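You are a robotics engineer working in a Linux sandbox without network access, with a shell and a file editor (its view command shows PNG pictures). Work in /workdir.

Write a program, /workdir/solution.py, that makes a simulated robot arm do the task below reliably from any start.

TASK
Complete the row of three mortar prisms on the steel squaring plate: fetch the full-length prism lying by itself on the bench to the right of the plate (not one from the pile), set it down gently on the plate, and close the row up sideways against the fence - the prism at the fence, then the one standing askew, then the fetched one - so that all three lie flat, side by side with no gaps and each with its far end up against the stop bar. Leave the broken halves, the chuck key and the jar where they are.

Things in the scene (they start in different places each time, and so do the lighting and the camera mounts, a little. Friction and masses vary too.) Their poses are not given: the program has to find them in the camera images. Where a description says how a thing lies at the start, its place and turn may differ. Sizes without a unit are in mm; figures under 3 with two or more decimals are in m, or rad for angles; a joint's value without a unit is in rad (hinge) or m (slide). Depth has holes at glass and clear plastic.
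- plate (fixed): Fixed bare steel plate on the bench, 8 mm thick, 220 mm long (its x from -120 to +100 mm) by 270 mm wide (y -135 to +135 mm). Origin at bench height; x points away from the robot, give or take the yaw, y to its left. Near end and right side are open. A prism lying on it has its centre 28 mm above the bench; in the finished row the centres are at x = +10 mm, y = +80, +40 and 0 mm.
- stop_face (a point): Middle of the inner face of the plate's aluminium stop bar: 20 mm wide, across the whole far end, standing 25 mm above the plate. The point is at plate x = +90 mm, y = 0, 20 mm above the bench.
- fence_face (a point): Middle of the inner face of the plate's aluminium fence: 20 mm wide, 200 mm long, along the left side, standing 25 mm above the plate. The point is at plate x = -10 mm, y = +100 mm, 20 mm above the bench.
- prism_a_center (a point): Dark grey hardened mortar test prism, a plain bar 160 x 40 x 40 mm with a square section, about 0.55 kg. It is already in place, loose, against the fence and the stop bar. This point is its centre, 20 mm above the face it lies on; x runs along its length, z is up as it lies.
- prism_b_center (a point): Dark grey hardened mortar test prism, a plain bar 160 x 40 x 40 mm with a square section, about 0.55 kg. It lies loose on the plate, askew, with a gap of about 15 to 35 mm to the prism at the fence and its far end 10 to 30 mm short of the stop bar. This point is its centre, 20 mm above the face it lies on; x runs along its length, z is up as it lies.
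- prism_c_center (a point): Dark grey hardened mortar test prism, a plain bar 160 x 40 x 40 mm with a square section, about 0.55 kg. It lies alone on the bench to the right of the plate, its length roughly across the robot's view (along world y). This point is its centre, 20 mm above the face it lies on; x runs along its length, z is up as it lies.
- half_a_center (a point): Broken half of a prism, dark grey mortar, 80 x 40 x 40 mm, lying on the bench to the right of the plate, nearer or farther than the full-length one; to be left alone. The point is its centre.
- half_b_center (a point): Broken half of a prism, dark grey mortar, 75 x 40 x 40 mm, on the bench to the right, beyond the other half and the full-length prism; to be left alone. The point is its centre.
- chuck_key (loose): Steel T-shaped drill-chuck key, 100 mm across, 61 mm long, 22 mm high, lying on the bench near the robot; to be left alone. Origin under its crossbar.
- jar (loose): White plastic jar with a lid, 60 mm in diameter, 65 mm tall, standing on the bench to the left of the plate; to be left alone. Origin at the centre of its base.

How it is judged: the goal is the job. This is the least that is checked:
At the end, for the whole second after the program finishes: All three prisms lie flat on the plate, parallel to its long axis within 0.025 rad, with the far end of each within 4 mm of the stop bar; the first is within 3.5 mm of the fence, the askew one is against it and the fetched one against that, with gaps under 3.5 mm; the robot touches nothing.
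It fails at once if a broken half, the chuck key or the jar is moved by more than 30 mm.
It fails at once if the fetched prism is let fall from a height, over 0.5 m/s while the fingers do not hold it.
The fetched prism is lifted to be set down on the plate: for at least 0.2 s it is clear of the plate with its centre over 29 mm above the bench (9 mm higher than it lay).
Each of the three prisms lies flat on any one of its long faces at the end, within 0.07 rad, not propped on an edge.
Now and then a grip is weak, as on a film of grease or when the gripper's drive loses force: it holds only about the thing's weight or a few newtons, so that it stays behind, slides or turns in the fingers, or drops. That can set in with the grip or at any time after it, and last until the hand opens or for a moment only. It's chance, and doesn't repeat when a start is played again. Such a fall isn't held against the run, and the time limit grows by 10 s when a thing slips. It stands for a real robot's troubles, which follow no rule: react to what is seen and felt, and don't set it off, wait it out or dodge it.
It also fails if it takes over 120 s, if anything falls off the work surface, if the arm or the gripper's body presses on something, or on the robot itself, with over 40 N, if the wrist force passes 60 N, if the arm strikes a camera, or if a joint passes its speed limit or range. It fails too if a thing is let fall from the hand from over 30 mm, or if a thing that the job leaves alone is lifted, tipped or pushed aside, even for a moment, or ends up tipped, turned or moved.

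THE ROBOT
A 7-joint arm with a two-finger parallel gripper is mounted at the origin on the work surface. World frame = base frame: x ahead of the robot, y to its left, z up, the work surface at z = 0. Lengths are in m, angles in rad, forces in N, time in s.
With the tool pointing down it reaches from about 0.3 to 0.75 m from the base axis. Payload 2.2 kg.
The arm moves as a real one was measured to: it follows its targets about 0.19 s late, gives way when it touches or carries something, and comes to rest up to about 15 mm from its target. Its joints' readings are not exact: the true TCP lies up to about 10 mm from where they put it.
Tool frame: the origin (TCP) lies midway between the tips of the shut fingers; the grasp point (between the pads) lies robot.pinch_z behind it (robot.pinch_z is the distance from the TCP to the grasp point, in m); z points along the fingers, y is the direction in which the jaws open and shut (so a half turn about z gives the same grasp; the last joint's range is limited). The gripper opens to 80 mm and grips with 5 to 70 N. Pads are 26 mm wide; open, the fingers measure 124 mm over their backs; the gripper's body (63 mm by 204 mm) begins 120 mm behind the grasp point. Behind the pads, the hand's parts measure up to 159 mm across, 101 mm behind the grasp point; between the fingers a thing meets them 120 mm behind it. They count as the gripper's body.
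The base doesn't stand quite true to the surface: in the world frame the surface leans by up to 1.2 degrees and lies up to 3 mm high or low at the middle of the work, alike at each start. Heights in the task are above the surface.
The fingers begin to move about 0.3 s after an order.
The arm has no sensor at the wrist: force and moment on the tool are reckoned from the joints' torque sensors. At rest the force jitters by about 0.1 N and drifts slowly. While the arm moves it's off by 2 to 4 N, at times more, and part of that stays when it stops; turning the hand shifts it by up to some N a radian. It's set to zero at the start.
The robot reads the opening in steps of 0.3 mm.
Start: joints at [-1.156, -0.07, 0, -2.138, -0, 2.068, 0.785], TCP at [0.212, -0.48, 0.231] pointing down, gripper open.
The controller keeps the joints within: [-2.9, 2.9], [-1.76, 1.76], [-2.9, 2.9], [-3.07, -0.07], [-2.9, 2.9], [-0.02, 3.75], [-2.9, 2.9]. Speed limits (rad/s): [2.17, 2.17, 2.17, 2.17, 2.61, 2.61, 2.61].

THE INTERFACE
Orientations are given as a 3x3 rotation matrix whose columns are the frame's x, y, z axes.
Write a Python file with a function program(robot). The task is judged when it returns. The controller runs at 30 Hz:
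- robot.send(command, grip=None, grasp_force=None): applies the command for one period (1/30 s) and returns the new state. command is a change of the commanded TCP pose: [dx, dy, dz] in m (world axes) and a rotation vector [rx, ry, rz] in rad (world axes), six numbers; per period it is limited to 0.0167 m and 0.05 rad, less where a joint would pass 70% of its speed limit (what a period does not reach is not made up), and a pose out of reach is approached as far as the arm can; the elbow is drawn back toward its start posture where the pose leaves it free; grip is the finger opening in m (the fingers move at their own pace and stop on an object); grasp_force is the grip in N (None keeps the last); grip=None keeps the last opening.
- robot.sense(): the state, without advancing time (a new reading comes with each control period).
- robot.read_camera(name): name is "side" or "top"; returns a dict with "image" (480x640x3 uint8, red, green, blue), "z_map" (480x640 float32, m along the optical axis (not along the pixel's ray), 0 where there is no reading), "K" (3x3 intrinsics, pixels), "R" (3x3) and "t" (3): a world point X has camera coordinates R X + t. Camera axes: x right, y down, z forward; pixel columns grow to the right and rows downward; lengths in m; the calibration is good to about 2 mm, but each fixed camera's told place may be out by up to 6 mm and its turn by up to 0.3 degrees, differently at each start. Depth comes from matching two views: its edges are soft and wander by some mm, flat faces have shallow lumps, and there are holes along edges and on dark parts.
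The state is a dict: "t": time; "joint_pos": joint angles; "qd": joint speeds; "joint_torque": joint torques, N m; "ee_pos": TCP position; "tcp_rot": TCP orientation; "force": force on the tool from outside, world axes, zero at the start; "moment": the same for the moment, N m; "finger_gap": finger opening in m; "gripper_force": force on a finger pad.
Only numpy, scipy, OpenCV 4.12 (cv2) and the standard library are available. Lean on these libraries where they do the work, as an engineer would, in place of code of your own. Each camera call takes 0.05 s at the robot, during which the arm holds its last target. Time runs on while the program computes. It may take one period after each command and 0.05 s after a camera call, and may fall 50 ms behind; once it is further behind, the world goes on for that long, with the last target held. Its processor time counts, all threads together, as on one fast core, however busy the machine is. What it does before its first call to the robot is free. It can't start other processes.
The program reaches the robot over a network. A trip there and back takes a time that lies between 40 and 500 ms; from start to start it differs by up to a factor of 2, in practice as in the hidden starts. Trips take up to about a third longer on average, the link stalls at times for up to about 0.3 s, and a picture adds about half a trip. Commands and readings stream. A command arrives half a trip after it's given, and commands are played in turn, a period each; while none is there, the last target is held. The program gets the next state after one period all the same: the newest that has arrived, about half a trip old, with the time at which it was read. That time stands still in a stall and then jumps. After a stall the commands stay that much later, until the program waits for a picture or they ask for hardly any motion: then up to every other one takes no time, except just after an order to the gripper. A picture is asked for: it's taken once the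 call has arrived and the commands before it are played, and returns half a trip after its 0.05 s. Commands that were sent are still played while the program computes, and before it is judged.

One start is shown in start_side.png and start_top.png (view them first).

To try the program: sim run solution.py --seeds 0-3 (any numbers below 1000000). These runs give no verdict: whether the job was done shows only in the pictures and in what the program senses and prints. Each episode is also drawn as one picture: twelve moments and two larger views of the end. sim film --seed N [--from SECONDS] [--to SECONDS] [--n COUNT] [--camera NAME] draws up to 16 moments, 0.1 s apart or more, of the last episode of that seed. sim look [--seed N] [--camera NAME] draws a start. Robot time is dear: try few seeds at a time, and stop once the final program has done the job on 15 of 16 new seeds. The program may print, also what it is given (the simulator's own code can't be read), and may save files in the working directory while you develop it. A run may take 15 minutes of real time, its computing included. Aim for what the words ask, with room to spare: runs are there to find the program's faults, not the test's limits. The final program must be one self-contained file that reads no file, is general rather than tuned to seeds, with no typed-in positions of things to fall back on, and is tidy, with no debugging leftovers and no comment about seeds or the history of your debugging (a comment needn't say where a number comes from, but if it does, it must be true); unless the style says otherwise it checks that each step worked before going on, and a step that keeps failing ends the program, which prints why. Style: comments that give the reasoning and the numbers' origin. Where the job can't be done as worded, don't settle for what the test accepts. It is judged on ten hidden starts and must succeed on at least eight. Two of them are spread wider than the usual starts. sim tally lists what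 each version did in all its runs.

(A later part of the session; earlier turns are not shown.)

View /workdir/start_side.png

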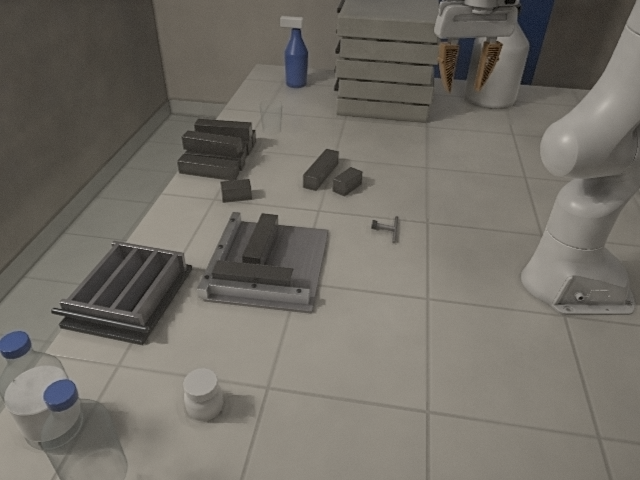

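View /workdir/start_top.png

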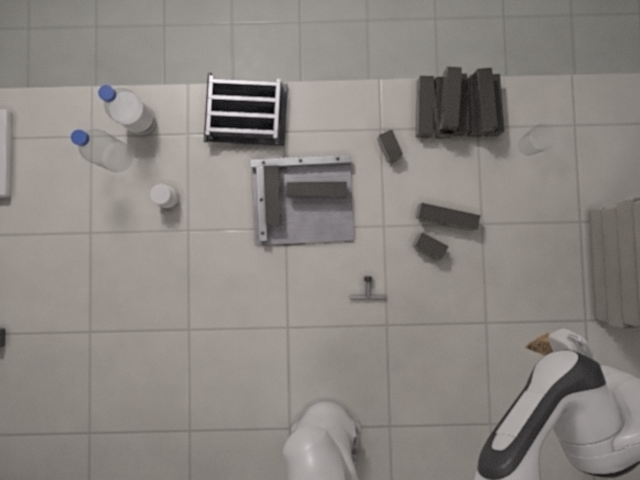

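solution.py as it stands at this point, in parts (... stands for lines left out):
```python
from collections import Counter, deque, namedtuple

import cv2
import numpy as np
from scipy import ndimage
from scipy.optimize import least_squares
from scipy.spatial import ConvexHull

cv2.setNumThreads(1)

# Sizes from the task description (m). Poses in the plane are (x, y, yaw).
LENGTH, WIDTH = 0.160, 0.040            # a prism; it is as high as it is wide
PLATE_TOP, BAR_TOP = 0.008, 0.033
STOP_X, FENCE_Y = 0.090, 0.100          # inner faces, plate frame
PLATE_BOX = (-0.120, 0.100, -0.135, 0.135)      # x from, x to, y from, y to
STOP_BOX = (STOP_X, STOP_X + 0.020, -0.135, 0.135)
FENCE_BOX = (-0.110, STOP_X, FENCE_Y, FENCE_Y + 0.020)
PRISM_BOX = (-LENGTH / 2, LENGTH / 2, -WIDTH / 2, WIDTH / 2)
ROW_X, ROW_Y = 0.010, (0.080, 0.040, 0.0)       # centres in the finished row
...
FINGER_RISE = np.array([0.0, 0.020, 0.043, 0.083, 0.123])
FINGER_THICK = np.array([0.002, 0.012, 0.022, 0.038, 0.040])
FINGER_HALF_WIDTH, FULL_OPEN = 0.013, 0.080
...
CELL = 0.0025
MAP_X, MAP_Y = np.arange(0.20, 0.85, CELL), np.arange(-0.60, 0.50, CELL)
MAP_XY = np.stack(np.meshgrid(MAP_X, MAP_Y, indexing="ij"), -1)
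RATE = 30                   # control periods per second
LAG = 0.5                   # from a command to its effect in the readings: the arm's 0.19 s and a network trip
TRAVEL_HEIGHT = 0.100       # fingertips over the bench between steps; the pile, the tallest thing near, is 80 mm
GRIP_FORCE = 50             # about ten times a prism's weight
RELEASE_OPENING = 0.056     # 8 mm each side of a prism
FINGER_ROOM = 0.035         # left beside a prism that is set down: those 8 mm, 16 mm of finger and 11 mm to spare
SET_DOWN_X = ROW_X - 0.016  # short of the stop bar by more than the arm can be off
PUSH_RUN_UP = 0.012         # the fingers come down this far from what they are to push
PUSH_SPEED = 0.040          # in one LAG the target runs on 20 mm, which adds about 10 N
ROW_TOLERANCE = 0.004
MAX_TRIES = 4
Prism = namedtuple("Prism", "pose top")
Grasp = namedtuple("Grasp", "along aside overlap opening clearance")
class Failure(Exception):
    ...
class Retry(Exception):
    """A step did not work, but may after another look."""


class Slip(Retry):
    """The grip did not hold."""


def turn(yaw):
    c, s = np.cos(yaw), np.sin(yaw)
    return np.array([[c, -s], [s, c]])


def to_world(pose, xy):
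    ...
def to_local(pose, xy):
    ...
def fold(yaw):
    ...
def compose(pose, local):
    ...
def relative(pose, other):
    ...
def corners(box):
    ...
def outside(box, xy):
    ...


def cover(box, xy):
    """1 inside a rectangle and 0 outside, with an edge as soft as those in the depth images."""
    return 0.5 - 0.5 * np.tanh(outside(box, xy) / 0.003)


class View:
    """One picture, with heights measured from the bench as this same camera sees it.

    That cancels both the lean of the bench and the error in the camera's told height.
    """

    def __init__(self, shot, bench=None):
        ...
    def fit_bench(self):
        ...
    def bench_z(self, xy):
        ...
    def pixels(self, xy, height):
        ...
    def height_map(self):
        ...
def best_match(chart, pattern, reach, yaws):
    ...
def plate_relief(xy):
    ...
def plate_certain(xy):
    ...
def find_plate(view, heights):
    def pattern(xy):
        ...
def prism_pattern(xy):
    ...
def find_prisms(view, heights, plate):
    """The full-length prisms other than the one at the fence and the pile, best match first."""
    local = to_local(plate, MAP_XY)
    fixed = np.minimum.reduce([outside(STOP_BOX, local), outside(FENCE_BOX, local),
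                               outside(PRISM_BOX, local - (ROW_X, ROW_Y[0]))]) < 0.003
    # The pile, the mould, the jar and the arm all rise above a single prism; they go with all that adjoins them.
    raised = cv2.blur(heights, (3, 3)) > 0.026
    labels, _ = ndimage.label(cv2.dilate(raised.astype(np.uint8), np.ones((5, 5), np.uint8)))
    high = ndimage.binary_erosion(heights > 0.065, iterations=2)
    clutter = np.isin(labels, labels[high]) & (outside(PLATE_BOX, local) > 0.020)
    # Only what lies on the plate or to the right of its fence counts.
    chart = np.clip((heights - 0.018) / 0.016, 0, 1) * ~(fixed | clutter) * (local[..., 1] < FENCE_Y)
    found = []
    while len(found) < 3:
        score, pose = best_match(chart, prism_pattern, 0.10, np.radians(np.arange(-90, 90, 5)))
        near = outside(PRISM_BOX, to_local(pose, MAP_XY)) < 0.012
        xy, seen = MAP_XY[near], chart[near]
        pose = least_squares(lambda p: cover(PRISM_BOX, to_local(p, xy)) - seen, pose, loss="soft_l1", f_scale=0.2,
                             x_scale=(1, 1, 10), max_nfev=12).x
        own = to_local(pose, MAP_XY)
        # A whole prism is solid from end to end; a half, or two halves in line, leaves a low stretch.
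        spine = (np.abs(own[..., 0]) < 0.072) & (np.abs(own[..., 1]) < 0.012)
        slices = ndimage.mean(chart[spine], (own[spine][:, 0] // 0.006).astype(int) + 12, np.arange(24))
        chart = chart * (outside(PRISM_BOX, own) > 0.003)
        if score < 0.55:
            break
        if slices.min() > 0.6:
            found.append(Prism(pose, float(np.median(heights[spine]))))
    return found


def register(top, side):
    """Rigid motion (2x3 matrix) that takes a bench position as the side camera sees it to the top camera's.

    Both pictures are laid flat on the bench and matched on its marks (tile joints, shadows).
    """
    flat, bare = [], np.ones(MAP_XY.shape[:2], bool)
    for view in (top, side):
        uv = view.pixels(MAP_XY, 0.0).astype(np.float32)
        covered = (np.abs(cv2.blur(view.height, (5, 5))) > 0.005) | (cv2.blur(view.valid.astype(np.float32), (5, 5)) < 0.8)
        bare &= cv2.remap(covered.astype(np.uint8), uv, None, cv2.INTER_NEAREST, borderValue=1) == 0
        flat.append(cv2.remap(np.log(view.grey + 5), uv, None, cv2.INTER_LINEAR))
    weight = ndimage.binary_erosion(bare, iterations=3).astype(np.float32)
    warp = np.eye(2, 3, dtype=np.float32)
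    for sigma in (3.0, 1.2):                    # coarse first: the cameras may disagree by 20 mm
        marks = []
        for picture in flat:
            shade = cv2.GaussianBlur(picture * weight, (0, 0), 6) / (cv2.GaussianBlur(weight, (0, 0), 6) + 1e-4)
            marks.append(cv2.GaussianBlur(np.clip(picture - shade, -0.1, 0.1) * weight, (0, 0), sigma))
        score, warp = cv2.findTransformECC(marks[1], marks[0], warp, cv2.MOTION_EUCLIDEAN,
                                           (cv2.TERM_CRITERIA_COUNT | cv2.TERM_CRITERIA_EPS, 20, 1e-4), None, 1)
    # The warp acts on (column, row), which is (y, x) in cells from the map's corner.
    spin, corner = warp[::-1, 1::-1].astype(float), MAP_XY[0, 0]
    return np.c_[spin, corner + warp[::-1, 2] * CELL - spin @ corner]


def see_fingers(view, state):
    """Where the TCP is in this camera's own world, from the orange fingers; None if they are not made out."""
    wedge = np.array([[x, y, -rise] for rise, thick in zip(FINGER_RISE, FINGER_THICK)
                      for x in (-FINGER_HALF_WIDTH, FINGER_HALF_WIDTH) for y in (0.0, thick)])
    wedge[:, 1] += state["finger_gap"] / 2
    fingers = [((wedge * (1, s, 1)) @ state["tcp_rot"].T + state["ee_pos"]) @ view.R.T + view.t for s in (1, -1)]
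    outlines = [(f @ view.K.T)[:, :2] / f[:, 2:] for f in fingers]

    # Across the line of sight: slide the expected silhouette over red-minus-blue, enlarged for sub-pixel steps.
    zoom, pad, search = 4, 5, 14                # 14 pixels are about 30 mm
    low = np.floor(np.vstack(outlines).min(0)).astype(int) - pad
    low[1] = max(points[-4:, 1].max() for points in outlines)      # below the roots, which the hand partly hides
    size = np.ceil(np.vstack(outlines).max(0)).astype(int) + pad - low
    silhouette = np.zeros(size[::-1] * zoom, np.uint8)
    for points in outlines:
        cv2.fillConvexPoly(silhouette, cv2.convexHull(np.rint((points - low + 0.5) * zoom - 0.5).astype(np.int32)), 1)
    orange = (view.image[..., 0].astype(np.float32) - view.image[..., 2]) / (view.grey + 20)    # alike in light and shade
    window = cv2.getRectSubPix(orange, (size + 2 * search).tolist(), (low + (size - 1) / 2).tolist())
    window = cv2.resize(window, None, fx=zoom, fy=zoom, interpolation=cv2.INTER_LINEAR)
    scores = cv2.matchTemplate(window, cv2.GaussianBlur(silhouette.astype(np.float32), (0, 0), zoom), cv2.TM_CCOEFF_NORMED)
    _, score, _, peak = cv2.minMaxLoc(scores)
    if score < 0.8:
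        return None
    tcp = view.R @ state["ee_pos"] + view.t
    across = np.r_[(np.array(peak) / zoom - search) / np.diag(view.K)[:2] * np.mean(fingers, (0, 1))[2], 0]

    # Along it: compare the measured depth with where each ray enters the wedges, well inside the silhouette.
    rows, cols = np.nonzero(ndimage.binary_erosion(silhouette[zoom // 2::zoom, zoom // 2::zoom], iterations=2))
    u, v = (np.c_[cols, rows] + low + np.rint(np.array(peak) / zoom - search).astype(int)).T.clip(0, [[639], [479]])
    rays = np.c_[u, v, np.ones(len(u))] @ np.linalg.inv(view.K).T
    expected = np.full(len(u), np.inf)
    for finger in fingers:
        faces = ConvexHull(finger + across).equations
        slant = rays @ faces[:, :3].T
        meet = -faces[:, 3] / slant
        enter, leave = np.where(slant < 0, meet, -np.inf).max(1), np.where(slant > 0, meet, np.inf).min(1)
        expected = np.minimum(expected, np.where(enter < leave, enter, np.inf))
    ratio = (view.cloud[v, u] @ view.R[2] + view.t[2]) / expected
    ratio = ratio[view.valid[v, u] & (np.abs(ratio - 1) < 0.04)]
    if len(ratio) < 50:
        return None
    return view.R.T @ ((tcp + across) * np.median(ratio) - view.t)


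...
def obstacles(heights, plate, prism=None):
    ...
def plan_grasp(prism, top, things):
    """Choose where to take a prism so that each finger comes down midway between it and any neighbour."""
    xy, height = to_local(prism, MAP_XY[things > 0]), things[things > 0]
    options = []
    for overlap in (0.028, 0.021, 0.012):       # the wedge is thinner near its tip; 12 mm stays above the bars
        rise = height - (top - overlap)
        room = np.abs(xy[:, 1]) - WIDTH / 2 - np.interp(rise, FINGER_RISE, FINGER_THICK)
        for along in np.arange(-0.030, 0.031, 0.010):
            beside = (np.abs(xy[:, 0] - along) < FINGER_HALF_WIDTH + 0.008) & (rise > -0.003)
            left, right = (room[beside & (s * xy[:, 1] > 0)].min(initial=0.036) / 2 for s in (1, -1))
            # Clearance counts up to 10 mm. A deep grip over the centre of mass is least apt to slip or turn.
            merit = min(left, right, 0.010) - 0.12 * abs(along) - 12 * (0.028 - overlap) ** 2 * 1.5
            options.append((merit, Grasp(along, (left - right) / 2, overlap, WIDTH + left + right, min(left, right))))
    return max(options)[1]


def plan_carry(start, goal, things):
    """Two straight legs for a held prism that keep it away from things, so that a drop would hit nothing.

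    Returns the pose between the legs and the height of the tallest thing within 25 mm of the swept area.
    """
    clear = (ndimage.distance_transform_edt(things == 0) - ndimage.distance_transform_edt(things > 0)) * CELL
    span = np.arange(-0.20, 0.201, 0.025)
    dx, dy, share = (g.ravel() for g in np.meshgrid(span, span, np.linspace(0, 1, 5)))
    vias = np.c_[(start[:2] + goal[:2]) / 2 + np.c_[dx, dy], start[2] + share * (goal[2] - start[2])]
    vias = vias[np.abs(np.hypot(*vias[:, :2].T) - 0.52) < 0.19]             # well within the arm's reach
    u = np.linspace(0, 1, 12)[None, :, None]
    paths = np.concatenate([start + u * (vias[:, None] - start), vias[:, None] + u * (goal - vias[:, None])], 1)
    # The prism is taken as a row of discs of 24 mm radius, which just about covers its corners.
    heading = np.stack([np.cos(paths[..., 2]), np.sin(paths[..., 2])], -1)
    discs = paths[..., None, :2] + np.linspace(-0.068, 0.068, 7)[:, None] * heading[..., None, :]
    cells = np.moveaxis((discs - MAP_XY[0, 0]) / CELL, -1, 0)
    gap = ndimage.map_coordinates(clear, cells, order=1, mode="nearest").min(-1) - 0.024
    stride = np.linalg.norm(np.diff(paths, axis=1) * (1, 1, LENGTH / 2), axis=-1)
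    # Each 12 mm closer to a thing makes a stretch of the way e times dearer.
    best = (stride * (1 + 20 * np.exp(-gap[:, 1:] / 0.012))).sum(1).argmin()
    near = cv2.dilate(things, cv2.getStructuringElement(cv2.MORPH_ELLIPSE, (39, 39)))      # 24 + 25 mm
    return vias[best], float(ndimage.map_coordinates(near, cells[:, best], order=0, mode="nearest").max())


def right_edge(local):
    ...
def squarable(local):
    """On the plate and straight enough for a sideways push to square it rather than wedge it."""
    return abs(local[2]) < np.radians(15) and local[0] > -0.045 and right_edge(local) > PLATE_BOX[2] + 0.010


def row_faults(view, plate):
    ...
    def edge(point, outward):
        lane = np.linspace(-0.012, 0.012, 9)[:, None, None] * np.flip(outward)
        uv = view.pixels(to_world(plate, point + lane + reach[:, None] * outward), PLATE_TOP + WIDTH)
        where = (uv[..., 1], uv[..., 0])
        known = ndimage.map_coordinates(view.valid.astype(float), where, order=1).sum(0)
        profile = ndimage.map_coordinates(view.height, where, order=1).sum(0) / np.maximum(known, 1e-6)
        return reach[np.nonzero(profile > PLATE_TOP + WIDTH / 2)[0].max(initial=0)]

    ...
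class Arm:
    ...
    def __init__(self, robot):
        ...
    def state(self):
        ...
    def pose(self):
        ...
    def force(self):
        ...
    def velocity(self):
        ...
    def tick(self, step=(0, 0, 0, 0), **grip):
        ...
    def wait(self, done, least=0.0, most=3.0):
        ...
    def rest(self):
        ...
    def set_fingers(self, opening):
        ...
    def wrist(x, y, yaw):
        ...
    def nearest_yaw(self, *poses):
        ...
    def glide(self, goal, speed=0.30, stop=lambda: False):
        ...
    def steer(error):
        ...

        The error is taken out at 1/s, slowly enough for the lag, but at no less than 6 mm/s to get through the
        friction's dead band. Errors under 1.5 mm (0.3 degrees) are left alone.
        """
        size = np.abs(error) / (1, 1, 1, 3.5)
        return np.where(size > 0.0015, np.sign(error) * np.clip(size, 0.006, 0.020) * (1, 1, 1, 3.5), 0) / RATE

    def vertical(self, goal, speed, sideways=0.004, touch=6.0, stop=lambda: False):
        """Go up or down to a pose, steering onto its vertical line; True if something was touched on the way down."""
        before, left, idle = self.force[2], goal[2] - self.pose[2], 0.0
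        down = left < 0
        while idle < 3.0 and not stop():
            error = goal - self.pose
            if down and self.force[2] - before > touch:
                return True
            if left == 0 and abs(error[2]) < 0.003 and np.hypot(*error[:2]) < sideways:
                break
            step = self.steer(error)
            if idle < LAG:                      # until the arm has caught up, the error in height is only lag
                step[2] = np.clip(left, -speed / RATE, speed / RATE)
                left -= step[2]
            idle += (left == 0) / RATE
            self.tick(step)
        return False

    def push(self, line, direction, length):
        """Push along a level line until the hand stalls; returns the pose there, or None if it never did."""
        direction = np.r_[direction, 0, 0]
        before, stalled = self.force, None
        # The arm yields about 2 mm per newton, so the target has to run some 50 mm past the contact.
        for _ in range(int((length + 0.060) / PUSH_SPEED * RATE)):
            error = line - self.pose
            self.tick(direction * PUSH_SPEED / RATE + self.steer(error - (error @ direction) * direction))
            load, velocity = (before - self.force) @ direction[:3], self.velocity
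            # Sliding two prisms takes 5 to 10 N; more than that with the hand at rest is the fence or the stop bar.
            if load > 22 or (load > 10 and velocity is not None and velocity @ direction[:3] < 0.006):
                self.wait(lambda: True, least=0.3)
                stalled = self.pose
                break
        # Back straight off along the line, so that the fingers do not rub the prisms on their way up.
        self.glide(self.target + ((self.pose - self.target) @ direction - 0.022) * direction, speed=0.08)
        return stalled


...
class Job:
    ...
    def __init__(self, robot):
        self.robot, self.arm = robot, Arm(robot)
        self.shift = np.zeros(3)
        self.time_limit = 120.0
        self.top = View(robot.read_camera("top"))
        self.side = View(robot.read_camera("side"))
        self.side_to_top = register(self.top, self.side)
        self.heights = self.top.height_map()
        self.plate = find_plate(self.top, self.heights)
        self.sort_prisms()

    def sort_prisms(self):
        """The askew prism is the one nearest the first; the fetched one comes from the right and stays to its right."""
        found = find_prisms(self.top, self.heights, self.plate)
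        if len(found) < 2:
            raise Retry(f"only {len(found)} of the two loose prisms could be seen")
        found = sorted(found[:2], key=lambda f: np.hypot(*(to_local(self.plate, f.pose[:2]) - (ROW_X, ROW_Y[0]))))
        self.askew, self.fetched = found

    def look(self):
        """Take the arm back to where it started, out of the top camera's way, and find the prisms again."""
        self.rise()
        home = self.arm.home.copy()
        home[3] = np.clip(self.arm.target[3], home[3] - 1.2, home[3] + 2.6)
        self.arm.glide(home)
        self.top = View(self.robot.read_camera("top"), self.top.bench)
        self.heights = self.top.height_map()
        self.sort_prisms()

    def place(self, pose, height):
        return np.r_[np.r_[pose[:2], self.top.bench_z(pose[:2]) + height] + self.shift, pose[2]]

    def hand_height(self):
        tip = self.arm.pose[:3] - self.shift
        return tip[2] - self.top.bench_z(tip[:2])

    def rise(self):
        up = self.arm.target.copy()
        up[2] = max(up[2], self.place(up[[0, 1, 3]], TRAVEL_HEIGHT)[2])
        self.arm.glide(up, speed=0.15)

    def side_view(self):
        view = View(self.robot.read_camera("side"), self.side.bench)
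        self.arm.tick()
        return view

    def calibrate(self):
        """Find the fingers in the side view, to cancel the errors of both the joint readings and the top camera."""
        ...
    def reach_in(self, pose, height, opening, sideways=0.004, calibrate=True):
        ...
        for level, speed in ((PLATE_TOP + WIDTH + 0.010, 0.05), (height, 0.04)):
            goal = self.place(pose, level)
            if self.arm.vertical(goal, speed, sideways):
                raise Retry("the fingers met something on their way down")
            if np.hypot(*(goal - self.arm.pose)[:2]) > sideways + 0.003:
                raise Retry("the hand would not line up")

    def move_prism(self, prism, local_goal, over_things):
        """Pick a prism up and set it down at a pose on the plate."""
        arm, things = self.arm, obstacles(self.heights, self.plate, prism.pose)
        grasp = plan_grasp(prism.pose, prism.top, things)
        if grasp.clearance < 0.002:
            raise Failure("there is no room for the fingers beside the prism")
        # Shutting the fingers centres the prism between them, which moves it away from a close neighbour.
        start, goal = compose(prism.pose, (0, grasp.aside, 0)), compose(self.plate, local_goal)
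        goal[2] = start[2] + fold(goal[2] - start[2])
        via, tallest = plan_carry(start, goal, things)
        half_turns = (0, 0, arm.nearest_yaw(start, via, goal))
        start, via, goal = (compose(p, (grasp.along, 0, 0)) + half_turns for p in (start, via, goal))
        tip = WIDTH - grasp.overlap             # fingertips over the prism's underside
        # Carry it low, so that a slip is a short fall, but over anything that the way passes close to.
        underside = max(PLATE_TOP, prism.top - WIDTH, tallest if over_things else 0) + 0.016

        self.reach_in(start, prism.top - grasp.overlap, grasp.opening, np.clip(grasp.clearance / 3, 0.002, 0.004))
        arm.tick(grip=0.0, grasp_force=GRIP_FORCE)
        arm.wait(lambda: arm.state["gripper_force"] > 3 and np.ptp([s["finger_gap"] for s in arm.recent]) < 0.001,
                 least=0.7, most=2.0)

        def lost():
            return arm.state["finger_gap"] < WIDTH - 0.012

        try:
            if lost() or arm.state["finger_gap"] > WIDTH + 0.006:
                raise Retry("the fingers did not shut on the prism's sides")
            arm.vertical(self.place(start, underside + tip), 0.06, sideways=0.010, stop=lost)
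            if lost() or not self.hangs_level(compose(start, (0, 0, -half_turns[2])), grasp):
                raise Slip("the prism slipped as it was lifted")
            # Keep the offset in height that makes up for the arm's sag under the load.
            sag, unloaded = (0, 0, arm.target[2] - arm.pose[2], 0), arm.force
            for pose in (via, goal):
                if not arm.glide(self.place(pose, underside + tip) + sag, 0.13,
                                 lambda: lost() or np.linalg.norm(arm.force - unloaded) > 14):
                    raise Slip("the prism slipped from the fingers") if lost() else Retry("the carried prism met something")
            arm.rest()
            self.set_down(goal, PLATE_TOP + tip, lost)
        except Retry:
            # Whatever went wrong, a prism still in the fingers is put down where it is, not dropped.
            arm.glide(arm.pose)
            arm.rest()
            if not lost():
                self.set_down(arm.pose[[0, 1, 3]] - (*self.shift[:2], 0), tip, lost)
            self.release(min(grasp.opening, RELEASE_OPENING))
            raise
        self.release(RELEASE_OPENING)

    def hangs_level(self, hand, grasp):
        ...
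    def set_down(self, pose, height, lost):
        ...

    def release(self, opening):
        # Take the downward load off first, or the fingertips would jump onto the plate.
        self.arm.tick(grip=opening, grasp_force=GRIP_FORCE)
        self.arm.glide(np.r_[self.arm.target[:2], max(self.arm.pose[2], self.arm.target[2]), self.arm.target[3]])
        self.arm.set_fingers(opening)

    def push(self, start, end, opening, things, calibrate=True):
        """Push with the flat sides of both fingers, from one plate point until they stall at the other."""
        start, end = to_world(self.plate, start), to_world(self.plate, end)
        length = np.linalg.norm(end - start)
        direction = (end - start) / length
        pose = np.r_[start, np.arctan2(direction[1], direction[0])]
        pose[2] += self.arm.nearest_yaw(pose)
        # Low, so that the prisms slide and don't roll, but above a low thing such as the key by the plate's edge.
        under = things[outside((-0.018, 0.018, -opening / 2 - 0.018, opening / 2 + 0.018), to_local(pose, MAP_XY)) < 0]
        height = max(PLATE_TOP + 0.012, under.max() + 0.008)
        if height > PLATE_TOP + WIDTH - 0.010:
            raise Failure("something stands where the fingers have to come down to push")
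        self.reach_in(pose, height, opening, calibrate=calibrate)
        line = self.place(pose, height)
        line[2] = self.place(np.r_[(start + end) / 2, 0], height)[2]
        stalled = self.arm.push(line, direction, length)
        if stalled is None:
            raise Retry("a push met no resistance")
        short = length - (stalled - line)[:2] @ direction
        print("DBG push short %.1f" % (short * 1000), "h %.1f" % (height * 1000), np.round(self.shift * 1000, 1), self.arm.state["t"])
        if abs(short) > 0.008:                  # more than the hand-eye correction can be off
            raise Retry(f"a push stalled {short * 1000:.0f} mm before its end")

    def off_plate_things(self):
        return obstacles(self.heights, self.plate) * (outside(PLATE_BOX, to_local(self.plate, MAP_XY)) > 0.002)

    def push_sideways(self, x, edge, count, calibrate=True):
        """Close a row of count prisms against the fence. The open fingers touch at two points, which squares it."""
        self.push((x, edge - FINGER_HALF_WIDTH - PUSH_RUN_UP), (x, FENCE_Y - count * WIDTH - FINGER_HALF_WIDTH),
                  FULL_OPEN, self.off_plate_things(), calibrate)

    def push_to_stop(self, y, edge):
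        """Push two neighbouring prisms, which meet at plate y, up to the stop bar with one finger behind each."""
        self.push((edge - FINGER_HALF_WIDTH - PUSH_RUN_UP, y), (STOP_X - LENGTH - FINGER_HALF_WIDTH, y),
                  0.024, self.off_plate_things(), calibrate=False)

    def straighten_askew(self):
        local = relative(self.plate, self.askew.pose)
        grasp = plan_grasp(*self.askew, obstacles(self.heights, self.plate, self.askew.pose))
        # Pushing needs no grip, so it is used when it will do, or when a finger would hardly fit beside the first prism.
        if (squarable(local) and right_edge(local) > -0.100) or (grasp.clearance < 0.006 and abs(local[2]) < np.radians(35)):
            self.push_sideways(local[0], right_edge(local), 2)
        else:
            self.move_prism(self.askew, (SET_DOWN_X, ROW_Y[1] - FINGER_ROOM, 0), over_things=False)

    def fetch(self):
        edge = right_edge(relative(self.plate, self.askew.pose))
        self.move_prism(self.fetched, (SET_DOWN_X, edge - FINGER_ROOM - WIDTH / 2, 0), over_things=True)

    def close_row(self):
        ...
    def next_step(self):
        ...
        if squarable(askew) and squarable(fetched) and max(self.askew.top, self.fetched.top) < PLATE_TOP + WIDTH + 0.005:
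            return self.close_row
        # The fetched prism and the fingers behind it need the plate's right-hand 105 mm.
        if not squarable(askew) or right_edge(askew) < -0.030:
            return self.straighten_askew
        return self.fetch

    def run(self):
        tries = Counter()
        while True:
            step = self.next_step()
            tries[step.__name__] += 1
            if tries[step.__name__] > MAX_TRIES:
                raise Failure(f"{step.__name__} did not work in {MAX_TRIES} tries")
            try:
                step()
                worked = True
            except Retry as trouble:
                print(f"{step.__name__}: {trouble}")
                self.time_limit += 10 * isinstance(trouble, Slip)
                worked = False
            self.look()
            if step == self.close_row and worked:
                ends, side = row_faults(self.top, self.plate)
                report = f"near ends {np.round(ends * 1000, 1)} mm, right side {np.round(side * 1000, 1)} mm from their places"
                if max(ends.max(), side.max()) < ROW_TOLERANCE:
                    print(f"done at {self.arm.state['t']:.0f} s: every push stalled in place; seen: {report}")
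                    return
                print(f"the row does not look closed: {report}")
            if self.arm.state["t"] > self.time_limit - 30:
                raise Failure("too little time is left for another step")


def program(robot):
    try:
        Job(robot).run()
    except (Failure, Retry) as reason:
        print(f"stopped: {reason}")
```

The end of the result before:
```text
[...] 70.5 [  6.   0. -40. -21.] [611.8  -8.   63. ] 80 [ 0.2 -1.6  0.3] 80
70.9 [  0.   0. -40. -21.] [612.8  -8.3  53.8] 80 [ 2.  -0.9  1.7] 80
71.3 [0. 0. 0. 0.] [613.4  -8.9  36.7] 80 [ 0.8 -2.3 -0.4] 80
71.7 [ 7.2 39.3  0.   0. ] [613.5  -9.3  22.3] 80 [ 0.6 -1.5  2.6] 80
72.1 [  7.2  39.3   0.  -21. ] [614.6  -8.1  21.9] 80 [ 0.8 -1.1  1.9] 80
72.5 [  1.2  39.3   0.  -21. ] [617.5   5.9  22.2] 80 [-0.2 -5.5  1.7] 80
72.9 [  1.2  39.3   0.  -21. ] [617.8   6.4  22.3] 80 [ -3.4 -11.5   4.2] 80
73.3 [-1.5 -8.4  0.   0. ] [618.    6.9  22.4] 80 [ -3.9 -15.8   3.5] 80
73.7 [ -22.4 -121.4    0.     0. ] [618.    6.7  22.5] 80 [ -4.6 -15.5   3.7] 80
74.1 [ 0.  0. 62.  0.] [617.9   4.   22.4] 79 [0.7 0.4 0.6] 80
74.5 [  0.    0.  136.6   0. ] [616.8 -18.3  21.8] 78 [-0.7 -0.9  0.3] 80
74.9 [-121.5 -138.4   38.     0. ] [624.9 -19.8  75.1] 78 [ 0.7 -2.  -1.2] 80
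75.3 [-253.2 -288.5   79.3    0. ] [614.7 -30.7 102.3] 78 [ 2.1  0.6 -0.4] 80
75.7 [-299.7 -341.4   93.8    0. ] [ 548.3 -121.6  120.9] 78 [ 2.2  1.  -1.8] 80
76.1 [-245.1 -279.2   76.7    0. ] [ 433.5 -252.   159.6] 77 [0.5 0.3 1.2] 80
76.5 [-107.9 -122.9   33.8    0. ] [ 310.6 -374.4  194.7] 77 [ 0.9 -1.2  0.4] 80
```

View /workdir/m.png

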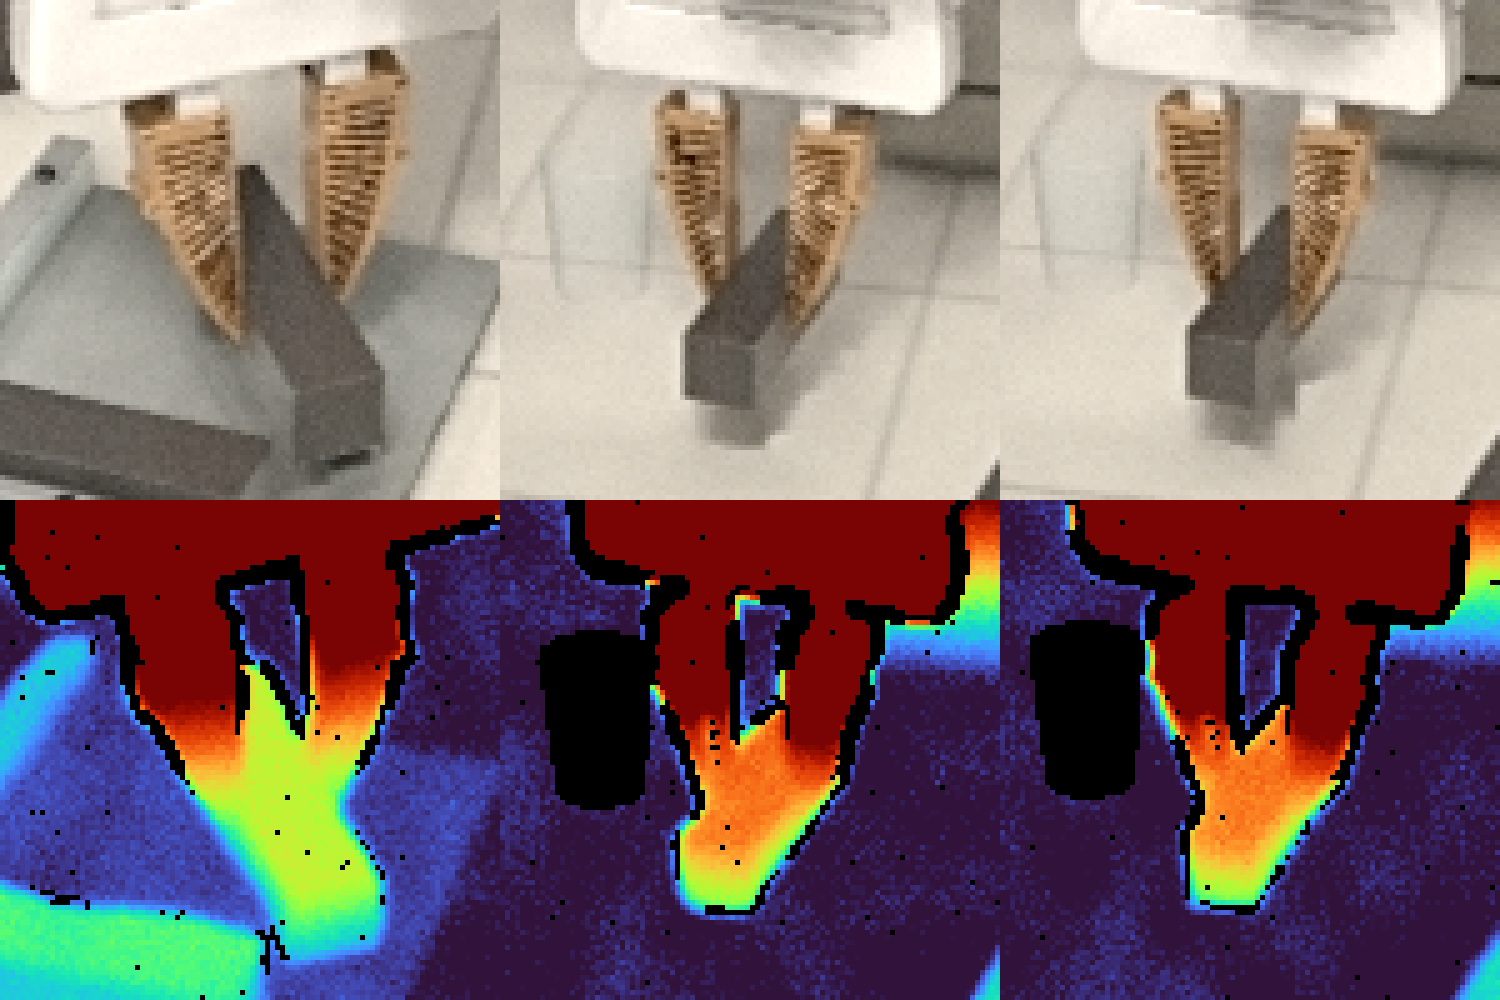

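```bash
cd /workdir; python3 - <<'E'
s=open('solution.py').read()
def rep(a,b):
    global s
    assert s.count(a)==1,(s.count(a),a); s=s.replace(a,b)
def between(a,b,new):
    global s
    i=s.index(a);j=s.index(b,i); s=s[:i]+new+s[j:]
s='''"""Complete the row of three mortar prisms on the squaring plate.

The top camera's depth gives the plate and the prisms to about 2 mm. The side camera finds the fingers, which
takes out the errors of the joint readings and of the top camera's place (together over 10 mm at times). The last
millimetres come from touch: the row is pushed until it stalls against the fence and the stop bar.

Steps, with a fresh look after each: straighten the askew prism if it is too crooked or in the way, fetch the lone
prism and set it down beside it, close the row.
"""
'''+s
rep("cv2.setNumThreads(1)\n","cv2.setNumThreads(1)        # all threads' time counts, so more of them gain nothing\n")
rep("def turn(yaw):","# ------------------------------------------------------------------------------------------------ geometry\n\ndef turn(yaw):")
rep("class View:","# -------------------------------------------------------------------------------------------------- seeing\n\nclass View:")
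rep('"""The full-length prisms other than the one at the fence and the pile, best match first."""','"""Up to two full-length prisms, other than the one at the fence and those of the pile."""')
rep("    while len(found) < 3:\n","    for _ in range(5):                          # two prisms, two halves and one to spare\n")
rep("    chart = np.clip((heights - 0.018)","    # Things from 34 mm high count in full, so that prisms on the bench and on the plate look alike.\n    chart = np.clip((heights - 0.018)")
rep("        near = outside(PRISM_BOX, to_local(pose, MAP_XY)) < 0.012\n","        if score < 0.35:                        # a prism with a neighbour all along one side still scores over 0.5\n            break\n        near = outside(PRISM_BOX, to_local(pose, MAP_XY)) < 0.012\n")
rep("        if score < 0.55:\n            break\n","")
rep("np.median(heights[spine]))))\n","np.median(heights[spine]))))\n        if len(found) == 2:\n            break\n")
between("        score, warp = cv2.findTransformECC","    # The warp acts",'''        try:
            _, warp = cv2.findTransformECC(marks[1], marks[0], warp, cv2.MOTION_EUCLIDEAN,
                                           (cv2.TERM_CRITERIA_COUNT | cv2.TERM_CRITERIA_EPS, 20, 1e-4), None, 1)
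        except cv2.error:
            print("the two views of the bench could not be matched: relying on the cameras' told places")
            return np.eye(2, 3)
''')
rep("over red-minus-blue,","over the picture's orangeness,")
rep("            merit = min(left, right, 0.010) - 0.12 * abs(along) - 12 * (0.028 - overlap) ** 2 * 1.5","            merit = min(left, right, 0.010) - 0.12 * abs(along) - 18 * (0.028 - overlap) ** 2")
rep("def plan_carry(start, goal, things):","def plan_carry(start, goal, things, spared):")
rep("the tallest thing within 25 mm of the swept area.","the tallest spared thing within 25 mm of the swept area.")
rep("cv2.dilate(things, cv2.get","cv2.dilate(spared, cv2.get")
rep("local[0] > -0.045","local[0] > -0.060")
rep("        return reach[np.nonzero(profile > PLATE_TOP + WIDTH / 2)[0].max(initial=0)]","        # The soft edge of a prism passes its true place a little above half height.\n        return reach[np.nonzero(profile > PLATE_TOP + 0.6 * WIDTH)[0].max(initial=0)]")
between("    def vertical(","        while idle < 3.0",'''    def vertical(self, goal, speed, sideways=0.004, touch=6.0, sag=0.0, stop=lambda: False):
        """Go up or down to a pose, steering onto its vertical line; True if something was touched on the way down.

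        touch is the rise in force that counts as contact; the default is clear of the 2 to 4 N error in motion.
        """
        before, left, idle = self.force[2], goal[2] + sag - self.pose[2], 0.0
        down = left < 0
''')
rep("if left == 0 and abs(error[2]) < 0.003 and","if left == 0 and (-error[2] if down else error[2]) < 0.003 and")
rep("# Sliding two prisms takes 5 to 10 N; more than that with the hand at rest is the fence or the stop bar.","# Sliding the prisms takes a few newtons; 10 N with the hand at rest is the fence or the stop bar.")
between("        self.sort_prisms()\n\n    def sort_prisms","    def look(",'''        self.sort_prisms()

    def retake_top(self):
        self.top = View(self.robot.read_camera("top"), self.top.bench)
        self.heights = self.top.height_map()

    def sort_prisms(self):
        """Find the two loose prisms. The fetched one comes from the right, so the askew one is that nearer the first."""
        for _ in range(MAX_TRIES):
            found = find_prisms(self.top, self.heights, self.plate)
            if len(found) == 2:
                self.askew, self.fetched = sorted(
                    found, key=lambda p: np.hypot(*(to_local(self.plate, p.pose[:2]) - (ROW_X, ROW_Y[0]))))
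                return
            self.retake_top()
        raise Failure(f"only {len(found)} of the two loose prisms could be seen")

''')
rep('''        self.top = View(self.robot.read_camera("top"), self.top.bench)
        self.heights = self.top.height_map()
        self.sort_prisms()
''','''        self.retake_top()
        self.sort_prisms()
''')
rep("home[3] + 2.6)\n","home[3] + 2.6)       # keeps the last joint within 2 rad\n")
between("    def rise(self):","    def side_view",'''    def rise(self):
        up = self.arm.target.copy()
        up[2] = self.place(up[[0, 1, 3]], TRAVEL_HEIGHT)[2]
        if up[2] > self.arm.target[2] + 0.010:
            self.arm.glide(up, speed=0.15)

''')
between("    def move_prism(","    def push(self, start, end",'''    def spared_things(self):
        """Height map of what stands around the plate and is to be left alone."""
        local = to_local(self.plate, MAP_XY)
        away = (outside(PLATE_BOX, local) > 0.002) & (outside(STOP_BOX, local) > 0.008)
        for prism in (self.askew, self.fetched):
            away &= outside(PRISM_BOX, to_local(prism.pose, MAP_XY)) > 0.008
        return obstacles(self.heights, self.plate) * away

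    def lost(self):
        """The shut fingers have closed in on nothing."""
        return self.arm.state["finger_gap"] < WIDTH - 0.012

    def move_prism(self, prism, local_goal):
        """Pick a prism up and set it down at a pose on the plate."""
        arm, things = self.arm, obstacles(self.heights, self.plate, prism.pose)
        grasp = plan_grasp(*prism, things)
        if grasp.clearance < 0.002:
            raise Failure("there is no room for the fingers beside the prism")
        # Shutting the fingers centres the prism between them, which moves it away from a close neighbour.
        start, goal = compose(prism.pose, (0, grasp.aside, 0)), compose(self.plate, local_goal)
        goal[2] = start[2] + fold(goal[2] - start[2])
        via, tallest = plan_carry(start, goal, things, self.spared_things())
        half_turns = (0, 0, arm.nearest_yaw(start, via, goal))
        route = [compose(p, (grasp.along, 0, 0)) + half_turns for p in (start, via, goal)]
        tip = WIDTH - grasp.overlap             # fingertips over the prism's underside
        # Carry low, but so that a prism sliding down in the fingers leaves them before it can catch on the
        # plate's edge, and above anything to be left alone that the way passes close to.
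        height = max(max(PLATE_TOP, prism.top - WIDTH) + WIDTH + 0.005, tallest + 0.016 + tip)

        self.reach_in(route[0], prism.top - grasp.overlap, grasp.opening, np.clip(grasp.clearance / 3, 0.002, 0.004))
        arm.tick(grip=0.0, grasp_force=GRIP_FORCE)
        arm.wait(lambda: arm.state["gripper_force"] > 3 and arm.velocity is not None
                 and np.ptp([s["finger_gap"] for s in arm.recent]) < 0.001, least=0.7, most=2.0)
        try:
            if abs(arm.state["finger_gap"] - WIDTH) > 0.006:
                raise Retry("the fingers did not shut on the prism's sides")
            # Its weight and the joints' friction hold the arm some 12 mm under its target.
            arm.vertical(self.place(route[0], height), 0.06, sideways=0.010, sag=0.012, stop=self.lost)
            if self.lost() or not self.hangs_level(compose(route[0], (0, 0, -half_turns[2])), grasp):
                self.set_down(route[0], prism.top - grasp.overlap)
                raise Slip("the prism slipped as it was lifted")
            if not self.carry(route, height):
                self.set_down(route[0], prism.top - grasp.overlap)
                raise Retry("the carried prism met something and was taken back")
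            self.set_down(route[-1], PLATE_TOP + tip)
        finally:
            self.release(min(grasp.opening, RELEASE_OPENING))

    def carry(self, route, height):
        """Take the held prism along a route; if it meets something, bring it back to the start and return False."""
        arm = self.arm
        sag, before = (0, 0, arm.target[2] - arm.pose[2], 0), arm.force
        stops = [self.place(pose, height) + sag for pose in route]
        arrived = True
        for leg in range(1, len(stops)):
            arrived = arm.glide(stops[leg], 0.11, lambda: self.lost() or np.linalg.norm(arm.force - before) > 11)
            if not arrived:
                for back in stops[leg - 1::-1]:
                    arm.glide(back, 0.11, self.lost)
                break
        arm.rest()
        return arrived

    def hangs_level(self, hand, grasp):
        """Whether the side camera sees the top of the lifted prism at the height where a firm grip holds it.

        Sliding and turning both show at its ends. The one towards the camera is used: the other is behind the fingers.
        """
        view = self.side_view()
        own = to_local(hand, view.cloud[..., :2] @ self.side_to_top[:, :2].T + self.side_to_top[:, 2])
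        end = np.copysign(0.060, to_local(hand, view.eye[:2])[0]) - grasp.along
        above = view.height - (self.hand_height() + grasp.overlap)
        on_it = view.valid & (np.abs(own - (end, 0)) < (0.012, 0.016)).all(-1) & (np.abs(above) < 0.050)
        print("DBG hang", on_it.sum(), on_it.any() and np.round(np.percentile(above[on_it], 65), 4), grasp, self.hand_height())
        return on_it.sum() > 10 and abs(np.percentile(above[on_it], 65)) < 0.012

    def set_down(self, pose, height):
        """Lower the held prism until its weight is felt to leave the hand, expected with the fingertips at a height."""
        arm, touch = self.arm, 8.0              # its 5.4 N of weight and a light press
        # The second aim is low enough for the yielding arm to build up that force.
        touched = (arm.vertical(self.place(pose, height + 0.018), 0.05, 0.006, touch, stop=self.lost)
                   or arm.vertical(self.place(pose, height - 0.016), 0.025, 0.006, touch, stop=self.lost))
        if self.lost():
            raise Slip("the prism slipped from the fingers")
        print("DBG setdown", touched, round(self.hand_height() - height, 4))
        if self.hand_height() > height + 0.006:
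            # Early contact: it has slid or turned in the fingers and may stand on one end. Let go there it would
            # fall flat; pressed on in the lightest grip it settles.
            arm.tick(grip=0.0, grasp_force=5)
            arm.wait(lambda: True, least=0.6)
            arm.vertical(self.place(pose, height + 0.002), 0.02, 0.010, touch=10)

    def release(self, opening):
        """Open the fingers a little and draw them straight up past the prism and its neighbours."""
        arm = self.arm
        arm.tick(grip=opening, grasp_force=GRIP_FORCE)
        # The downward load comes off while the fingers start to move, or the tips would jump onto the plate.
        arm.glide(np.r_[arm.target[:2], max(arm.pose[2], arm.target[2]), arm.target[3]])
        arm.set_fingers(opening)
        arm.vertical(arm.pose + (0, 0, 0.030, 0), 0.08, sideways=0.020, sag=0.010)

''')
rep("def push(self, start, end, opening, things, calibrate=True):","def push(self, start, end, opening, calibrate):")
between("        under = things[","        height = max(PLATE_TOP + 0.012",'''        swept = (-0.018, length, -opening / 2 - 0.018, opening / 2 + 0.018)
        under = self.spared_things()[outside(swept, to_local(ahead, MAP_XY)) < 0]
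''')
rep("""        pose = np.r_[start, np.arctan2(direction[1], direction[0])]
        pose[2] += self.arm.nearest_yaw(pose)
""","""        ahead = np.r_[start, np.arctan2(direction[1], direction[0])]
        pose = ahead + (0, 0, self.arm.nearest_yaw(ahead))
""")
rep("if abs(short) > 0.008:                  # more than the hand-eye correction can be off","if abs(short) > 0.010:                  # far more than the 3 mm that the hand-eye correction leaves")
between("    def off_plate_things","    def push_sideways","")
rep("FULL_OPEN, self.off_plate_things(), calibrate)","FULL_OPEN, calibrate)")
rep("                  0.024, self.off_plate_things(), calibrate=False)","                  0.024, calibrate=False)")
rep('''with one finger behind each."""\n''','''with one finger behind each."""\n        # 24 mm apart the fingers meet the ends' middles. The side camera sees them edge-on here, which measures less well.\n''')
rep(", over_things=False","");rep(", over_things=True","")
between("    def run(self):","def program",'''    def run(self):
        tries = Counter()
        while True:
            step = self.next_step()
            name = step.__name__
            if tries[name] == MAX_TRIES:
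                raise Failure(f"{name} did not work in {MAX_TRIES} tries")
            # Closing the row takes about 30 s; going over it again is only begun with time to spare.
            if self.arm.state["t"] > self.time_limit - (38 if tries["close_row"] else 28):
                raise Failure(f"too little time is left for {name}")
            tries[name] += 1
            print(f"{self.arm.state['t']:.0f} s: {name}")
            try:
                step()
            except Retry as trouble:
                print(f"{name}: {trouble}")
                self.time_limit += 10 * isinstance(trouble, Slip)
                self.look()
                continue
            self.look()
            if step == self.close_row:
                ends, side = row_faults(self.top, self.plate)
                seen = f"near ends {np.round(ends * 1000, 1)} mm, right side {np.round(side * 1000, 1)} mm from their places"
                if max(ends.max(), side.max()) < ROW_TOLERANCE:
                    print(f"done at {self.arm.state['t']:.0f} s: every push stalled in place; seen: {seen}")
                    return
                print(f"the row does not look closed: {seen}")


''')
rep("except (Failure, Retry) as reason","except Failure as reason")
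open('solution.py','w').write(s)
E
cat solution.py devtail.py > dev.py; sim run dev.py --seeds 57,53,55,3,15,40,34,23; sim tally | tail -2
```

```text
seed 57: ran (56.84 s, 0.72 s of it while the program computed)
  peaks (forces smoothed over 0.04 s; joint_speed as a share of its limit): {'wrist_N': 18.41, 'joint_speed': 0.6}
  printed:
    DBG 0.0 [-14.4  13.1   0.5] [ -73.5 -347.3   85. ] [0.048 0.041]
    0 s: fetch
    DBG hang 71 -0.0005 Grasp(along=np.float64(6.938893903907228e-18), aside=np.float64(-0.004357356680021287), overlap=0.028, opening=np.float64(0.06728528663995742), clearance=np.float64(0.009285286639957424)) 0.052325725025425485
    DBG setdown True 0.0011
    DBG 22.725 [-13.9  13.3  -0.3] [ -5.7 -61.9  -1.3] [0.049 0.047]
    23 s: close_row
    DBG push short -0.3 h 20.0 [ 2.7 -2.1  8.5] 33.4
    DBG push short -2.6 h 20.0 [ 2.7 -2.1  8.5] 43.0333
    DBG push short -0.4 h 20.0 [ 2.7 -2.1  8.5] 51.3417
    done at 54 s: every push stalled in place; seen: near ends [0.5 2.5 1.5] mm, right side [-1.  -1.5] mm from their places
    rec 30023
seed 53: ran (58.14 s, 0.76 s of it while the program computed)
  peaks (forces smoothed over 0.04 s; joint_speed as a share of its limit): {'wrist_N': 18.7, 'joint_speed': 0.58}
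  printed:
    DBG 0.0 [ 0.9 21.3 -3.2] [-161.9 -486.3  -84.2] [0.048 0.04 ]
    0 s: fetch
    DBG hang 78 0.0026 Grasp(along=np.float64(6.938893903907228e-18), aside=np.float64(0.0), overlap=0.028, opening=np.float64(0.076), clearance=np.float64(0.018)) 0.07027409320356706
    DBG setdown True -0.003
    DBG 24.9417 [ 1.2 21.4 -2.8] [ -0.3 -55.9  -0. ] [0.048 0.048]
    25 s: close_row
    DBG push short 2.5 h 20.0 [6.2 7.3 9.3] 35.3167
    DBG push short -3.2 h 20.0 [6.2 7.3 9.3] 44.4833
    DBG push short 2.1 h 20.0 [6.2 7.3 9.3] 52.65
    done at 56 s: every push stalled in place; seen: near ends [1.  1.  0.5] mm, right side [-0.5 -0.5] mm from their places
    rec 9755
seed 55: ran (56.47 s, 0.78 s of it while the program computed)
  peaks (forces smoothed over 0.04 s; joint_speed as a share of its limit): {'wrist_N': 17.3, 'joint_speed': 0.62}
  printed:
    DBG 0.0 [-18.2  15.4   1.6] [  53.9 -394.6  -73.4] [0.048 0.04 ]
    0 s: fetch
    DBG hang 87 -0.001 Grasp(along=np.float64(6.938893903907228e-18), aside=np.float64(0.0), overlap=0.028, opening=np.float64(0.076), clearance=np.float64(0.018)) 0.05340862660334172
    DBG setdown True -0.0025
    DBG 22.8 [-18.7  14.8   0.9] [  4.9 -61.4  -0.3] [0.048 0.047]
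    23 s: close_row
    DBG push short 0.5 h 20.0 [14.3 -0.4  5.6] 33.275
    DBG push short -1.2 h 20.0 [14.3 -0.4  5.6] 42.7083
    DBG push short 0.7 h 20.0 [14.3 -0.4  5.6] 50.9417
    done at 54 s: every push stalled in place; seen: near ends [ 1. -3. -1.] mm, right side [0.5 0. ] mm from their places
    rec 2943
seed 3: ran (77.16 s, 0.94 s of it while the program computed)
  peaks (forces smoothed over 0.04 s; joint_speed as a share of its limit): {'wrist_N': 19.38, 'joint_speed': 0.61}
  printed:
    DBG 0.0 [-14.5 -88.6   7. ] [  -8.7 -354.3  -68.9] [0.048 0.04 ]
    0 s: straighten_askew
    DBG hang 141 0.0019 Grasp(along=np.float64(6.938893903907228e-18), aside=np.float64(0.0), overlap=0.028, opening=np.float64(0.076), clearance=np.float64(0.018)) 0.04878049778781633
    DBG setdown True 0.0004
    DBG 20.3667 [ 0.3  2.9 -0.7] [  -9.2 -354.4  -68.5] [0.048 0.04 ]
    20 s: fetch
    DBG hang 89 0.0015 Grasp(along=np.float64(6.938893903907228e-18), aside=np.float64(0.0), overlap=0.028, opening=np.float64(0.076), clearance=np.float64(0.018)) 0.052922649962072466
    DBG setdown True -0.0013
    DBG 42.25 [ 0.7  4.4 -0.6] [ -1.3 -74.    0.1] [0.047 0.049]
    42 s: close_row
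    DBG push short -0.8 h 20.0 [3.5 3.4 1.4] 53.85
    DBG push short -3.7 h 20.0 [3.5 3.4 1.4] 62.7083
    DBG push short -0.6 h 20.0 [3.5 3.4 1.4] 71.3833
    done at 74 s: every push stalled in place; seen: near ends [ 0.  -3.5 -3. ] mm, right side [ 1.5 -0.5] mm from their places
    rec 10825
seed 15: ran (116.67 s, 1.34 s of it while the program computed)
  peaks (forces smoothed over 0.04 s; joint_speed as a share of its limit): {'wrist_N': 16.09, 'joint_speed': 0.6}
  printed:
    DBG 0.0 [-19.2 -36.2  71.3] [-141.  -390.9  -72. ] [0.047 0.04 ]
    0 s: straighten_askew
    DBG hang 212 0.0006 Grasp(along=np.float64(6.938893903907228e-18), aside=np.float64(0.0), overlap=0.028, opening=np.float64(0.076), clearance=np.float64(0.018)) 0.04962782655072138
    DBG setdown True -0.0004
    DBG 20.4833 [-1.7  5.9  0.3] [-140.9 -389.6  -72.6] [0.048 0.039]
    20 s: fetch
    DBG hang 151 -0.0002 Grasp(along=np.float64(6.938893903907228e-18), aside=np.float64(0.0), overlap=0.028, opening=np.float64(0.076), clearance=np.float64(0.018)) 0.050843908996638425
    fetch: the prism slipped from the fingers
    DBG 34.6583 [-2.6  6.4 -0.7] [ -41.9 -348.8  -75. ] [0.047 0.04 ]
    35 s: fetch
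    DBG hang 110 0.0016 Grasp(along=np.float64(6.938893903907228e-18), aside=np.float64(0.0), overlap=0.028, opening=np.float64(0.076), clearance=np.float64(0.018)) 0.04945710528543618
    DBG setdown True -0.0014
    DBG 54.3667 [-2.6  6.7  0.1] [ -0.  -69.7  -0.5] [0.048 0.048]
    54 s: close_row
    DBG push short 0.6 h 20.0 [ 6.5 -1.7 -2.8] 64.9333
    DBG push short -3.9 h 20.0 [ 6.5 -1.7 -2.8] 74.0333
    DBG push short 0.8 h 20.0 [ 6.5 -1.7 -2.8] 82.1917
    the row does not look closed: near ends [ 0.5 -1.   0. ] mm, right side [4.  4.5] mm from their places
    DBG 85.0333 [ 8.6 40.7 -0.4] [ 8.   1.4 -1.3] [0.049 0.048]
    85 s: close_row
    DBG push short 1.2 h 20.0 [ 6.7 -1.2 -1.2] 94.2
    DBG push short -4.0 h 20.0 [ 6.7 -1.2 -1.2] 103.0
    DBG push short 1.2 h 20.0 [ 6.7 -1.2 -1.2] 111.2
    done at 114 s: every push stalled in place; seen: near ends [-2.  -2.   0.5] mm, right side [3.5 3. ] mm from their places
    rec 13928
seed 40: ran (75.94 s, 0.93 s of it while the program computed)
  peaks (forces smoothed over 0.04 s; joint_speed as a share of its limit): {'wrist_N': 17.09, 'joint_speed': 0.61}
  printed:
    DBG 0.0 [-54.1 -40.8  69.8] [ 115.3 -454.5   82.2] [0.048 0.04 ]
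    0 s: straighten_askew
    DBG hang 180 -0.0004 Grasp(along=np.float64(6.938893903907228e-18), aside=np.float64(0.0), overlap=0.028, opening=np.float64(0.076), clearance=np.float64(0.018)) 0.05049903102062245
    DBG setdown True 0.0014
    DBG 20.275 [-3.   6.7 -1.3] [ 116.1 -454.    80.9] [0.048 0.04 ]
    20 s: fetch
    DBG hang 59 0.0005 Grasp(along=np.float64(6.938893903907228e-18), aside=np.float64(0.0), overlap=0.028, opening=np.float64(0.076), clearance=np.float64(0.018)) 0.05213710450330726
    DBG setdown True -0.0005
    DBG 42.45 [-2.2  7.6  0.4] [ -7.2 -69.5  -0.3] [0.048 0.049]
    42 s: close_row
    DBG push short -1.6 h 20.0 [13.4  3.3 17. ] 53.05
    DBG push short -2.3 h 20.0 [13.4  3.3 17. ] 62.2167
    DBG push short -1.6 h 20.0 [13.4  3.3 17. ] 70.4167
    done at 73 s: every push stalled in place; seen: near ends [-0.5  1.  -1.5] mm, right side [0. 1.] mm from their places
    rec 23264
seed 34: ran (70.98 s, 0.96 s of it while the program computed)
  peaks (forces smoothed over 0.04 s; joint_speed as a share of its limit): {'wrist_N': 18.13, 'joint_speed': 0.62}
  printed:
    DBG 0.0 [-18.  -13.3  12.9] [-183.3 -394.3  -73.2] [0.048 0.039]
    0 s: straighten_askew
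    DBG push short -1.4 h 20.0 [8.1 5.7 2.9] 11.5667
    DBG 14.5 [-12.3  38.8  -1.7] [-183.3 -395.   -73.7] [0.047 0.039]
    14 s: fetch
    DBG hang 78 -0.0001 Grasp(along=np.float64(6.938893903907228e-18), aside=np.float64(0.0), overlap=0.028, opening=np.float64(0.076), clearance=np.float64(0.018)) 0.04993574710853434
    DBG setdown True -0.0008
    DBG 36.2333 [-12.5  39.1  -1.8] [  4.5 -40.3  -0.7] [0.047 0.048]
    36 s: close_row
    DBG push short -1.1 h 20.0 [8.1 6.1 2.6] 47.1833
    DBG push short -3.1 h 20.0 [8.1 6.1 2.6] 56.6833
    DBG push short -1.1 h 20.0 [8.1 6.1 2.6] 65.1833
    done at 68 s: every push stalled in place; seen: near ends [ 3. -1. -3.] mm, right side [ 0.  -0.5] mm from their places
    rec 9667
seed 23: ran (75.79 s, 0.9 s of it while the program computed)
  peaks (forces smoothed over 0.04 s; joint_speed as a share of its limit): {'wrist_N': 17.68, 'joint_speed': 0.61}
  printed:
    DBG 0.0 [-16.5 -15.  -11.2] [ 149.8 -352.   -82.1] [0.047 0.04 ]
    0 s: straighten_askew
    DBG push short 0.6 h 20.0 [4.6 6.3 3.7] 12.3333
    DBG 15.3667 [-16.4  37.1  -1.1] [ 150.4 -352.4  -82.7] [0.047 0.041]
    15 s: fetch
    DBG hang 71 0.0008 Grasp(along=np.float64(6.938893903907228e-18), aside=np.float64(0.0002931980757880145), overlap=0.028, opening=np.float64(0.07541360384842397), clearance=np.float64(0.01741360384842397)) 0.053198245025010485
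    DBG setdown True -0.0012
    DBG 40.4583 [-17.4  37.3  -0.3] [ -2.  -37.8  -1.2] [0.046 0.047]
    40 s: close_row
    DBG push short -0.2 h 20.0 [4.8 5.1 3.1] 51.3417
    DBG push short -1.7 h 20.0 [4.8 5.1 3.1] 61.2417
    DBG push short -0.3 h 20.0 [4.8 5.1 3.1] 69.8083
    done at 73 s: every push stalled in place; seen: near ends [0.5 0.  0. ] mm, right side [-0.5  1. ] mm from their places
    rec 6646
seed 3 drawn, picture: /workdir/pics/film_23_3.png
seed 15 drawn, picture: /workdir/pics/film_23_15.png
seed 23 drawn, picture: /workdir/pics/film_23_23.png
seed 34 drawn, picture: /workdir/pics/film_23_34.png
seed 40 drawn, picture: /workdir/pics/film_23_40.png
seed 53 drawn, picture: /workdir/pics/film_23_53.png
seed 55 drawn, picture: /workdir/pics/film_23_55.png
seed 57 drawn, picture: /workdir/pics/film_23_57.png
8 run
version 5, dev.py: 8 runs, on seeds 3,15,23,34,40,53,55,57; peak wrist force 19 N, highest fall 7 mm, largest shift of a thing to be left alone 0 mm
The program as it stands hasn't run.
```

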